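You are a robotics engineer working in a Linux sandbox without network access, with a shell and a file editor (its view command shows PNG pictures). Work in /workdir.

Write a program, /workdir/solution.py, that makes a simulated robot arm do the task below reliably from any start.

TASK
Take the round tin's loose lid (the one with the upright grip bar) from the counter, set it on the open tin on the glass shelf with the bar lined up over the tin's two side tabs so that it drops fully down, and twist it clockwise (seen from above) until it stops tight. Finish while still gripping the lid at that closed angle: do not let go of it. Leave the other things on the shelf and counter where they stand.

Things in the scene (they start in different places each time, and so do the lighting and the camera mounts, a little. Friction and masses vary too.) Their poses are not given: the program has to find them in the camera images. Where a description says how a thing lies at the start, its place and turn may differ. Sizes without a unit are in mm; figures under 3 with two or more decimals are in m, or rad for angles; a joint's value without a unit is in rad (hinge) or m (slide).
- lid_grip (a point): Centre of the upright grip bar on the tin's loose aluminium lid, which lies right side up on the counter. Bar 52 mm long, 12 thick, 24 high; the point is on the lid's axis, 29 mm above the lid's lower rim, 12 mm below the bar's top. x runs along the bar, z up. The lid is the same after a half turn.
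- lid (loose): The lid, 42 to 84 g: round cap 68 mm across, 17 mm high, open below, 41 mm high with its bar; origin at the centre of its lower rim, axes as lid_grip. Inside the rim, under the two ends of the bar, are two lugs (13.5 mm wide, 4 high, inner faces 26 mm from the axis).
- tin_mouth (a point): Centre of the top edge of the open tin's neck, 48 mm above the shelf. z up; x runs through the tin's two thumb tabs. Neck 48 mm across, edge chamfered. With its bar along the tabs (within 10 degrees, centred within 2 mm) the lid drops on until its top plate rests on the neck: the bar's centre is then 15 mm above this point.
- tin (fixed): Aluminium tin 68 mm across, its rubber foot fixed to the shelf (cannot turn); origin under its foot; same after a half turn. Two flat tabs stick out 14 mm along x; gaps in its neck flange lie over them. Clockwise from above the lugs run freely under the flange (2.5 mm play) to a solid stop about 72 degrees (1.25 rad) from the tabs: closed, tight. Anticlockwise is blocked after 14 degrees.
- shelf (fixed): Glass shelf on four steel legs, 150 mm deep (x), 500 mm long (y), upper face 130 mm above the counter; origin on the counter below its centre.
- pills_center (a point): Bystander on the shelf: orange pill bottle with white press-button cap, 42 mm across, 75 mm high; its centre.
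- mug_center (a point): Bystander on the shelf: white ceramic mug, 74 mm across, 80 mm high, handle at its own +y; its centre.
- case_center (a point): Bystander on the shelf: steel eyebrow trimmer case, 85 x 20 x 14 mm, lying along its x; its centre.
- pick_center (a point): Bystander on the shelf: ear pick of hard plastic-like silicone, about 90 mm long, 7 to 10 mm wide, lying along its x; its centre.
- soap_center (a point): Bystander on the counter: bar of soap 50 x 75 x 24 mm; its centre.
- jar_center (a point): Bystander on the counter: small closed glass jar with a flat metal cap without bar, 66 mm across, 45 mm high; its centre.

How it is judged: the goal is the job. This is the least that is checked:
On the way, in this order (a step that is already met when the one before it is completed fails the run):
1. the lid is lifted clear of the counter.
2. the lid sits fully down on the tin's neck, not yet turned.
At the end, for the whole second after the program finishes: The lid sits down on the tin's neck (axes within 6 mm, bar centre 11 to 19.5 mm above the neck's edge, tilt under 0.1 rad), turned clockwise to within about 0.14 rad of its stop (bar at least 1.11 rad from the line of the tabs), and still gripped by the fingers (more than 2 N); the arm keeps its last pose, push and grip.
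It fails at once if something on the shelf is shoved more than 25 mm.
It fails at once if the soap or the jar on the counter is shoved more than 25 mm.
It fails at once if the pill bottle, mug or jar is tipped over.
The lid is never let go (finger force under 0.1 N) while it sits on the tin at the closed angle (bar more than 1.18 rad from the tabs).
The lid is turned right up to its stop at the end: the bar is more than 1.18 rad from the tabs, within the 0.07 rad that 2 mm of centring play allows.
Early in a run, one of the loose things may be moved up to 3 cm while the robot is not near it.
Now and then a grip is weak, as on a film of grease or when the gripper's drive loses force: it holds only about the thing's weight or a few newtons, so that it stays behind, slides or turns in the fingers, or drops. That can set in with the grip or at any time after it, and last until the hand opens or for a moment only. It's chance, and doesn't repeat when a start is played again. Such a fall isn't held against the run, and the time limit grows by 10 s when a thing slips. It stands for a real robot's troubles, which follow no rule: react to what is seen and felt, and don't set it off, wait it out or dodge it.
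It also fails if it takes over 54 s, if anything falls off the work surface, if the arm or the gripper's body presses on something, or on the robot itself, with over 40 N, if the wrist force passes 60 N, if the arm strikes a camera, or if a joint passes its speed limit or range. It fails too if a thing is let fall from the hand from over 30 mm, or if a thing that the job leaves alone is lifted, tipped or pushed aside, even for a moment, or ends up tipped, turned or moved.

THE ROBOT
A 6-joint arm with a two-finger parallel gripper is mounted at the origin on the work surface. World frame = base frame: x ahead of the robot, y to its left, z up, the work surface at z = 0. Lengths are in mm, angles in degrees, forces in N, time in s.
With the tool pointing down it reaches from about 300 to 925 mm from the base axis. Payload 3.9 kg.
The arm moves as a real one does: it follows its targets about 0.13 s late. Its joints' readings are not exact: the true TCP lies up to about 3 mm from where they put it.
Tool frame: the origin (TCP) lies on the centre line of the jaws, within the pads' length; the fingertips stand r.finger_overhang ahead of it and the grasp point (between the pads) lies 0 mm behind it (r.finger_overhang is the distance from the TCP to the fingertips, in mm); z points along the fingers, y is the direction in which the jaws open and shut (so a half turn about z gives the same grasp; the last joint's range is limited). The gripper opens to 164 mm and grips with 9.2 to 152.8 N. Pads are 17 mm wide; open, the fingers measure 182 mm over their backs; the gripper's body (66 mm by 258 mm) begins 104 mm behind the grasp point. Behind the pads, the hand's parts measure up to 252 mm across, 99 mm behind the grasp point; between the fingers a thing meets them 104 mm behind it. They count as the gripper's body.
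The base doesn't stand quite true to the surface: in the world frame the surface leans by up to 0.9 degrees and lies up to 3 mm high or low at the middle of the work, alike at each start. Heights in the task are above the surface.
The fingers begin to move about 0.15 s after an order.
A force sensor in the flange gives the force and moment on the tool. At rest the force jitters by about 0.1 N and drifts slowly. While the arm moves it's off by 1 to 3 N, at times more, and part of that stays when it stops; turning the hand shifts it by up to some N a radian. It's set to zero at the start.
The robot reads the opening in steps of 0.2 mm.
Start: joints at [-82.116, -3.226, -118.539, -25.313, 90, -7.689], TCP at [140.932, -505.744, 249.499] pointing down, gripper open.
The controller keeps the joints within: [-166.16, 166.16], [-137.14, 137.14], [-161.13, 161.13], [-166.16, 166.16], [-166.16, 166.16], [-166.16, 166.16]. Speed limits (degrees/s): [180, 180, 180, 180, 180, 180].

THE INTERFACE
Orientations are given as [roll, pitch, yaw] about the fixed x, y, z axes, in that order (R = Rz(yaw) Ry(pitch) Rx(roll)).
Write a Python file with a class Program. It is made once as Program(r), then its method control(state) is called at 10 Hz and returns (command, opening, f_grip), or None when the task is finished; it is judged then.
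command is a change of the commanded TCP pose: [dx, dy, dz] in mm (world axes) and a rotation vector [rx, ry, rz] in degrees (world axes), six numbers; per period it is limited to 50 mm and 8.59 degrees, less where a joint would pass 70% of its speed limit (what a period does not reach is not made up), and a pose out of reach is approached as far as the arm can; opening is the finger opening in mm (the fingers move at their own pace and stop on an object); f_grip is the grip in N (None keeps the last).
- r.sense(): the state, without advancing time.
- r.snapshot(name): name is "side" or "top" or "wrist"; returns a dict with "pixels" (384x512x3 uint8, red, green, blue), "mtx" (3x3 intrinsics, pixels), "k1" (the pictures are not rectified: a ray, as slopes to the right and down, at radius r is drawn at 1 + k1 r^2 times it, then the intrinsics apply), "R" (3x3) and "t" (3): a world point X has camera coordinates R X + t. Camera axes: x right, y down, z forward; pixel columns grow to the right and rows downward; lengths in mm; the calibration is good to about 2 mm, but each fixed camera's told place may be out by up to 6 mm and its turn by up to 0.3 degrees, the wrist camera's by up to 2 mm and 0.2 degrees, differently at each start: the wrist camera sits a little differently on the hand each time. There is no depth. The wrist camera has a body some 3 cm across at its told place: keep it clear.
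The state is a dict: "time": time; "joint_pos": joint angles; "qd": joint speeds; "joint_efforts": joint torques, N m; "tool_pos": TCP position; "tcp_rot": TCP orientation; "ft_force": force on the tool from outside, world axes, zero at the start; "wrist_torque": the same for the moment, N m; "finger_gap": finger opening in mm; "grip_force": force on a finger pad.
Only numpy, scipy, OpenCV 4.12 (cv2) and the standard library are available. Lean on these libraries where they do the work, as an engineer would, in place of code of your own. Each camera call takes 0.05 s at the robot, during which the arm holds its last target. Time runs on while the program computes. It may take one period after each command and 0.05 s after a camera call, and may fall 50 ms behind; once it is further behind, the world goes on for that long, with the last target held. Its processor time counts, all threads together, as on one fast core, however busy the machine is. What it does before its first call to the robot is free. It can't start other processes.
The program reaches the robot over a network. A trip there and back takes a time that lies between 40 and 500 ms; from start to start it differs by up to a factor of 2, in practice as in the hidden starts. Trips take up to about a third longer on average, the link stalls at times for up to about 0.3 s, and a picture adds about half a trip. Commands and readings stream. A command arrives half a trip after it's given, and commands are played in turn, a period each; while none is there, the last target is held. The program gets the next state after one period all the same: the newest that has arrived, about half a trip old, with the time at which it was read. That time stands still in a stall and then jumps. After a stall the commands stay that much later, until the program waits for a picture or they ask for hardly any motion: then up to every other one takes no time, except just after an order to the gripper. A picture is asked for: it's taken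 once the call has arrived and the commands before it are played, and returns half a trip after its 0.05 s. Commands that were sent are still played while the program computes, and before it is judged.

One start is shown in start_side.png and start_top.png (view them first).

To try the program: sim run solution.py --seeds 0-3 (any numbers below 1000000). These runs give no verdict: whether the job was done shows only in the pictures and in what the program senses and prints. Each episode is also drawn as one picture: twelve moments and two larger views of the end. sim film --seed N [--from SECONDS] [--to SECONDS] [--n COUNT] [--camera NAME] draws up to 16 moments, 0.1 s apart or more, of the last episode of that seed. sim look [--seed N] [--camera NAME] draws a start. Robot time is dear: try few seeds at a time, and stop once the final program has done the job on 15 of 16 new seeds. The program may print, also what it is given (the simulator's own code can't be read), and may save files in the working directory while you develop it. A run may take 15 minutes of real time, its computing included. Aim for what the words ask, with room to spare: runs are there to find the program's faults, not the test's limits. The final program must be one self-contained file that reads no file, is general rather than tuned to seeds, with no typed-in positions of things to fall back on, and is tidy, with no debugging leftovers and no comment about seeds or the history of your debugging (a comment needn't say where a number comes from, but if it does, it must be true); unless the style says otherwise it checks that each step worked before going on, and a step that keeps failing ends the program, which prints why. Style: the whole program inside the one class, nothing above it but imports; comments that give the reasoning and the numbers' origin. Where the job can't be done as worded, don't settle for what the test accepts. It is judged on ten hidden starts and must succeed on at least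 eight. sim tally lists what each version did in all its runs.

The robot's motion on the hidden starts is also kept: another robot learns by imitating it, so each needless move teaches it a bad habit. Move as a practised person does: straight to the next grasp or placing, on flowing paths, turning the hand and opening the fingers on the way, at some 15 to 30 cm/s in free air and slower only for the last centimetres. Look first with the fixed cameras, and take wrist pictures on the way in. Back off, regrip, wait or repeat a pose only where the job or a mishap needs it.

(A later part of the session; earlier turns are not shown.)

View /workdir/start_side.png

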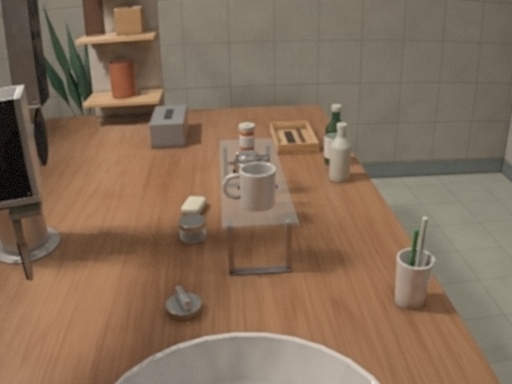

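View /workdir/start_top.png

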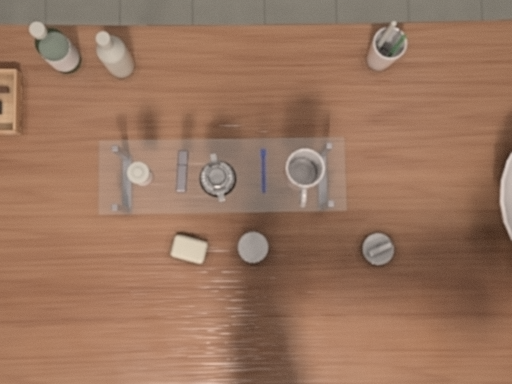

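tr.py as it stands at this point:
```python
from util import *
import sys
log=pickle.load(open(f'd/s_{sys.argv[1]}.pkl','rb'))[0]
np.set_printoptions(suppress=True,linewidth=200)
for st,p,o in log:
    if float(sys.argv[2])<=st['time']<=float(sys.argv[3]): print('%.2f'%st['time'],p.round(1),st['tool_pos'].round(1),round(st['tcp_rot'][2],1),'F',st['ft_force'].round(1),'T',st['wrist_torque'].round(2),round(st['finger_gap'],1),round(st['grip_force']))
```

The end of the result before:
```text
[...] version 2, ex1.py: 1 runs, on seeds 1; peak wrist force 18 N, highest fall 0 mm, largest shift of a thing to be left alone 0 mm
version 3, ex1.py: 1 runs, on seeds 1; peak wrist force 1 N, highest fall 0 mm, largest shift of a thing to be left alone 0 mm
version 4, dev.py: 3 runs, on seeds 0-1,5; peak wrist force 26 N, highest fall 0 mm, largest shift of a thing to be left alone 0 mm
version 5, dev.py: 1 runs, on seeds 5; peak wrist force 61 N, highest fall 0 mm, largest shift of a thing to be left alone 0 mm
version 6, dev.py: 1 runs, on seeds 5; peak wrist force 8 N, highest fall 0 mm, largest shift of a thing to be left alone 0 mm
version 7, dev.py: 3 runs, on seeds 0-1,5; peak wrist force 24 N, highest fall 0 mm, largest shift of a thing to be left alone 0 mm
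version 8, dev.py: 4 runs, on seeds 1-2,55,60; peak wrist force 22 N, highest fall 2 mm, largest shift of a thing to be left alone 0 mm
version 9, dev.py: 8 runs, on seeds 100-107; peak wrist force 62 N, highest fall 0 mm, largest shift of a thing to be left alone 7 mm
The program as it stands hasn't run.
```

```bash
cd /workdir && sed -n 709,803p solution.py; cat last.txt | tail -90
```

```bash
cd /workdir && python3 tr.py 107 9 18; echo; python3 tr.py 105 9 36 | cut -c1-170
```

```text
    def way_out(self):
        """From the grip up to a lookout by the tin: the lid is above the mug's height there,
        and stands off towards the robot and away from the camera so as not to hide the tin."""
        start, tilt = self.pose, self.pose[4]
        yaw = self.yaw_on_tin(start, self.in_hand[3])
        if yaw is None:
            raise self.Failure("the arm can't twist the lid as it is held")
        front = -self.spin(self.shelf[3])[:, 0]
        aside = 0.8 * front - self.spin(yaw)[:, 0]
        aside *= (62 + 0.6 * abs(tilt)) / np.linalg.norm(aside)
        lookout = self.hand_for(self.tin[:3] + aside + [0, 0, self.TALLEST + 14], yaw)
        while abs(lookout[4]) > 3 and self.arm_room(lookout[None])[0] < self.ROOMY:
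            lookout[4] *= 0.85
        x, y, _ = (start[:3] - self.shelf[:3]) @ self.spin(self.shelf[3])
        away = self.spin(self.shelf[3]) @ [x, y - np.clip(y, -200, 200), 0]
        away = np.r_[away / np.linalg.norm(away), 0, 0]

        def ways():
            for steep, back, onward, keep in itertools.product((0, 1), (0, 30, 55, 80), (0.4, 0.2, 0), (1, 0.4, -0.2)):
                first = self.raised(start, 15 + 20 * steep) + away * back / 8
                low = self.raised(start, 60 + 20 * steep) + away * back
                high = start + (lookout - start) * onward + away * back * (1 + onward)
                late = lookout + (high - lookout) * 0.4
                high[2], late[2] = lookout[2] - 25 + 70 * steep, lookout[2] + 25
                first[4], low[4] = tilt * (7 + keep) / 8, tilt * keep
                high[4] = min(low[4], lookout[4], key=abs)
                yield self.curve(start, first, low, high, late, lookout)

        offset = self.axes(start).T @ self.spin(start[3]) @ self.in_hand[:3]
        return self.clearest(ways(), self.grasp["width"], offset)

    # ------------------------------------------------------------------ seeing

    @staticmethod
    def ring(radius, z, light=0, grey=0, either=0, n=32, arc=(0, 360)):
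        """An edge model has a row per point: its place, its outward normal in the plane, and
        weights for 'lighter inside', 'greyer inside' and 'a step in lightness either way'."""
        a = np.radians(np.linspace(*arc, 2 * n + 1)[1::2])
        return np.array([(radius * c, radius * s, z, c, s, light, grey, either)
                         for c, s in zip(np.cos(a), np.sin(a))])

    @staticmethod
    def line(start, end, z, n, light=0, grey=0, either=0):
        """A straight edge, with the inside on its left."""
        dx, dy = np.subtract(end, start) / np.hypot(*np.subtract(end, start))
        return np.array([(x, y, z, dy, -dx, light, grey, either)
                         for x, y in np.linspace(start, end, 2 * n + 1)[1::2]])

    def make_models(self):
        """Sizes that the task doesn't give (the tin's foot, flange, bore and tab width, the
        mug's wall and handle) are measured from pictures."""
        ring, line = self.ring, self.line

        def twice(*parts):
            half = np.vstack(parts)
            return np.vstack([half, half * [-1, -1, 1, -1, -1, 1, 1, 1]])

        self.shelf_model = twice(line((75, -250), (75, 250), 128, 14, grey=1),
                                 line((75, 250), (-75, 250), 128, 8, grey=1))
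        self.front_model = line((-75, 240), (-75, -240), self.GLASS_BOTTOM + 2, 60, grey=1)
        self.mug_model = np.vstack([ring(37, self.TALLEST, light=0.3, grey=1), ring(33, self.TALLEST, light=-1)])
        self.handle_model = np.vstack([line((66, 4), (38, 4), 198, 4, light=1, grey=1),
                                       line((38, -4), (66, -4), 198, 4, light=1, grey=1)])
        self.cap_model = ring(self.CAP_RADIUS, self.CAP_HEIGHT, grey=1, n=40)
        self.bar_model = twice(line((26, 6), (-26, 6), self.LID_HEIGHT, 9, either=1))
        self.lid_model = ring(self.CAP_RADIUS + 0.15, self.CAP_HEIGHT, grey=0.8, either=0.4, n=120)
        self.grain_model = np.vstack([line((22, y), (-22, y), 25, 15) for y in np.arange(-18, 18.1, 0.75)])
        self.tin_model = np.vstack([ring(37.5, 132, light=-1), ring(30, 174.5, light=0.7), ring(35, 160, grey=1)])
        self.tabs_model = twice(line((36, -5.5), (47.6, -5.5), 162.5, 6, light=0.5, grey=1),
                                line((47.6, -5.5), (47.6, 5.5), 162.5, 6, light=0.5, grey=1),
                                line((47.6, 5.5), (36, 5.5), 162.5, 6, light=0.5, grey=1))
        self.neck_model = np.vstack([ring(18.9, self.MOUTH, light=-1, n=56), ring(21.3, self.MOUTH, light=0.6, n=56),
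                                     ring(38, 134, light=-0.4, n=48), self.tabs_model,
                                     twice(ring(29.6, 175.5, light=0.8, n=20, arc=(32, 148)),
                                           ring(23.5, 176, light=-0.6, n=20, arc=(32, 148)))])

    def picture(self, camera):
        """A snapshot with its edge images: of log lightness, and of greyness, which tells metal
        and glass from the orange wood whatever the shadows."""
        shot = dict(self.r.snapshot(camera))
        rgb = shot["pixels"].astype("f4") + 5
        shot["grey"] = np.log((rgb[..., 1] + rgb[..., 2]) / (2 * rgb[..., 0]))
        slopes = []
        for image, gain in ((np.log(rgb[..., 0] + rgb[..., 1] + rgb[..., 2]), 1), (shot["grey"], 3)):
            image = cv2.GaussianBlur(image, (0, 0), 0.9)
            slopes += [cv2.Sobel(image, -1, *order, scale=-gain / 8) for order in ((1, 0), (0, 1))]
        shot["edges"] = cv2.merge(slopes)
        if camera == "wrist":
            on_hand = dict(shot, R=self.mount[0], t=self.mount[1])
            for box, side in itertools.product(self.hand_boxes(self.state["finger_gap"])[:4], (1, -1)):
                corners = np.array(list(itertools.product(*box.T))) * [1.06, side, 1]
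                corners[:, 2] = np.maximum(corners[:, 2], -190)     # the rest is behind the lens
                hull = cv2.convexHull(self.project(on_hand, corners).round().astype("i4"))
                cv2.fillConvexPoly(shot["edges"], hull, (0, 0, 0, 0))
        return shot
      4.5 s     fit lid [ -0.46   2.01 -32.99   1.93] 0.26
      6.7 s     fit lid [ -0.72   2.02 -35.07   1.02] 0.19
      6.7 s     fit tin [652.12 -63.67   1.81 161.89] 0.24
      9.7 s  lid down, +2.7 mm from where the seat was seen, after a slide of 0.0 mm
     12.6 s     fit lid [ -0.78   2.03 -34.92   0.94] 0.18
     12.6 s  lid turned 73.3 degrees, tight
seed 105: ran (34.23 s, 0.19 s of it while the program computed)
  peaks (forces smoothed over 0.04 s; joint_speed as a share of its limit): {'wrist_N': 21.81, 'joint_speed': 0.48}
  printed:
    TAG ab86ff
      0.0 s  lid at [467. 294.   4.  40.], tin at [615. 135.   2.   8.]
      0.0 s     shelf [615.  -26.    2.3   0. ]
      4.4 s     fit lid [471.6  312.16   5.29   1.39] 0.53
      4.4 s     bar 43.5
      5.2 s     fit lid [472.01 311.68   3.75   0.2 ] 0.50
      5.2 s     bar 44.0
      6.2 s  bar grip at [465. 305.  40.  44.  32.], 13 mm clear
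      6.7 s     fit lid [  9.43  -0.13 -36.15   0.21] 0.29
      8.8 s     fit lid [ 10.13   0.11 -37.65   1.04] 0.14
      8.8 s     fit tin [609.35 129.54   0.68   7.77] 0.19
     12.3 s  the lid did not come to rest on the neck
     14.1 s     fit lid [ 12.06   0.04 -33.85  -0.26] 0.14
     14.1 s     fit tin [609.71 129.85  -0.35   7.69] 0.17
     17.5 s  lid down, -1.8 mm from where the seat was seen, after a slide of 0.0 mm
     21.5 s     fit lid [  9.98   0.   -33.25   0.19] 0.19
     21.5 s     bar 11.0
     21.5 s  lid turned 71.1 degrees, not tight
     21.5 s  the grip is weak: taking a fresh hold
     22.6 s     fit lid [ 10.75   0.13 -31.87  10.45] 0.21
     27.3 s     fit lid [ 10.47  -0.99 -36.24  -0.02] 0.20
     27.3 s     bar 11.5
     27.3 s  lid turned 71.2 degrees, not tight
     27.3 s  the grip is weak: taking a fresh hold
     28.3 s     fit lid [  9.53  -0.72 -35.01  11.1 ] 0.20
     32.7 s     fit lid [  9.07  -0.56 -36.04   0.7 ] 0.19
     32.7 s  lid turned 82.8 degrees, tight
seed 106: ran (15.33 s, 0.19 s of it while the program computed)
  peaks (forces smoothed over 0.04 s; joint_speed as a share of its limit): {'wrist_N': 19.9, 'joint_speed': 0.4}
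  printed:
    TAG 2fed9f
      0.0 s  lid at [ 546. -265.    4.  116.], tin at [646.  26.   2. 124.]
      0.0 s     shelf [ 641.  -132.     2.1   -0.2]
      2.8 s     fit lid [ 550.31 -260.08    4.91   -0.88] 0.48
      2.8 s     bar 116.5
      2.8 s     shelf [ 644.5 -132.     2.1   -0.8]
      3.4 s     fit lid [ 549.97 -260.21    4.67    1.64] 0.44
      3.4 s     bar 116.0
      3.4 s     shelf [ 643.5 -132.     2.1   -0.5]
      4.4 s  cap grip at [ 545. -260.   22.   -0.   14.], 16 mm clear
      5.1 s     fit lid [  4.42   1.71 -18.13 -61.2 ] 0.14
      5.1 s     bar -63.5
      7.8 s     fit lid [  4.49   1.9  -20.25 -63.89] 0.16
      7.8 s     bar -63.5
      7.8 s     fit tin [648.72  34.25   1.58 123.88] 0.23
     10.9 s  lid down, +0.9 mm from where the seat was seen, after a slide of 0.0 mm
     13.8 s     fit lid [  3.99   2.07 -19.32 -62.88] 0.14
     13.8 s     bar -63.5
     13.8 s  lid turned 73.3 degrees, tight
seed 107: stopped at 21.39 s: the force at the wrist passed 60 N (21.39 s, 0.14 s of it while the program computed)
  peaks (forces smoothed over 0.04 s; joint_speed as a share of its limit): {'wrist_N': 61.58, 'joint_speed': 0.35}
  printed:
    TAG be118f
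      0.0 s  lid at [ 375. -216.    6.  136.], tin at [604.  90.   2.  94.]
      0.0 s     shelf [615.  -70.    2.3   1.8]
      2.9 s     fit lid [ 379.69 -208.64    5.83    1.2 ] 0.55
      2.9 s     bar 136.0
      3.8 s  bar grip at [ 380. -209.   39.  -44.    0.], 50 mm clear
      4.4 s     fit lid [ -0.52   1.36 -33.27  -0.8 ] 0.34
      7.3 s     fit lid [  0.34   1.25 -35.85  -1.19] 0.17
      7.3 s     fit tin [608.12  97.55   0.9   89.65] 0.22
     11.0 s  the lid did not come to rest on the neck
     12.7 s  the lid is no longer held as it should be
     13.1 s     fit lid [ 334.69 -253.64    5.68    0.  ] -0.00
     16.3 s  lid at [436. 141.   4. 140.], tin at [608.  98.   1.  90.]
     16.3 s     shelf [615.  -70.    2.3   1.8]
     20.0 s     fit lid [435.56 152.01   9.55   0.81] 0.47
     20.0 s     bar 177.0
     20.0 s     shelf [619.  -70.    2.3   1.5]
     20.6 s     fit lid [435.   151.48  10.1   -0.6 ] 0.44
     20.6 s     bar 177.0
     20.6 s     shelf [618.  -70.    2.3   1.2]
seed 100 drawn, picture: /workdir/pics/film_26_100.png
seed 101 drawn, picture: /workdir/pics/film_26_101.png
seed 102 drawn, picture: /workdir/pics/film_26_102.png
seed 103 drawn, picture: /workdir/pics/film_26_103.png
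seed 104 drawn, picture: /workdir/pics/film_26_104.png
seed 105 drawn, picture: /workdir/pics/film_26_105.png
seed 106 drawn, picture: /workdir/pics/film_26_106.png
seed 107 drawn, picture: /workdir/pics/film_26_107.png
8 run
```

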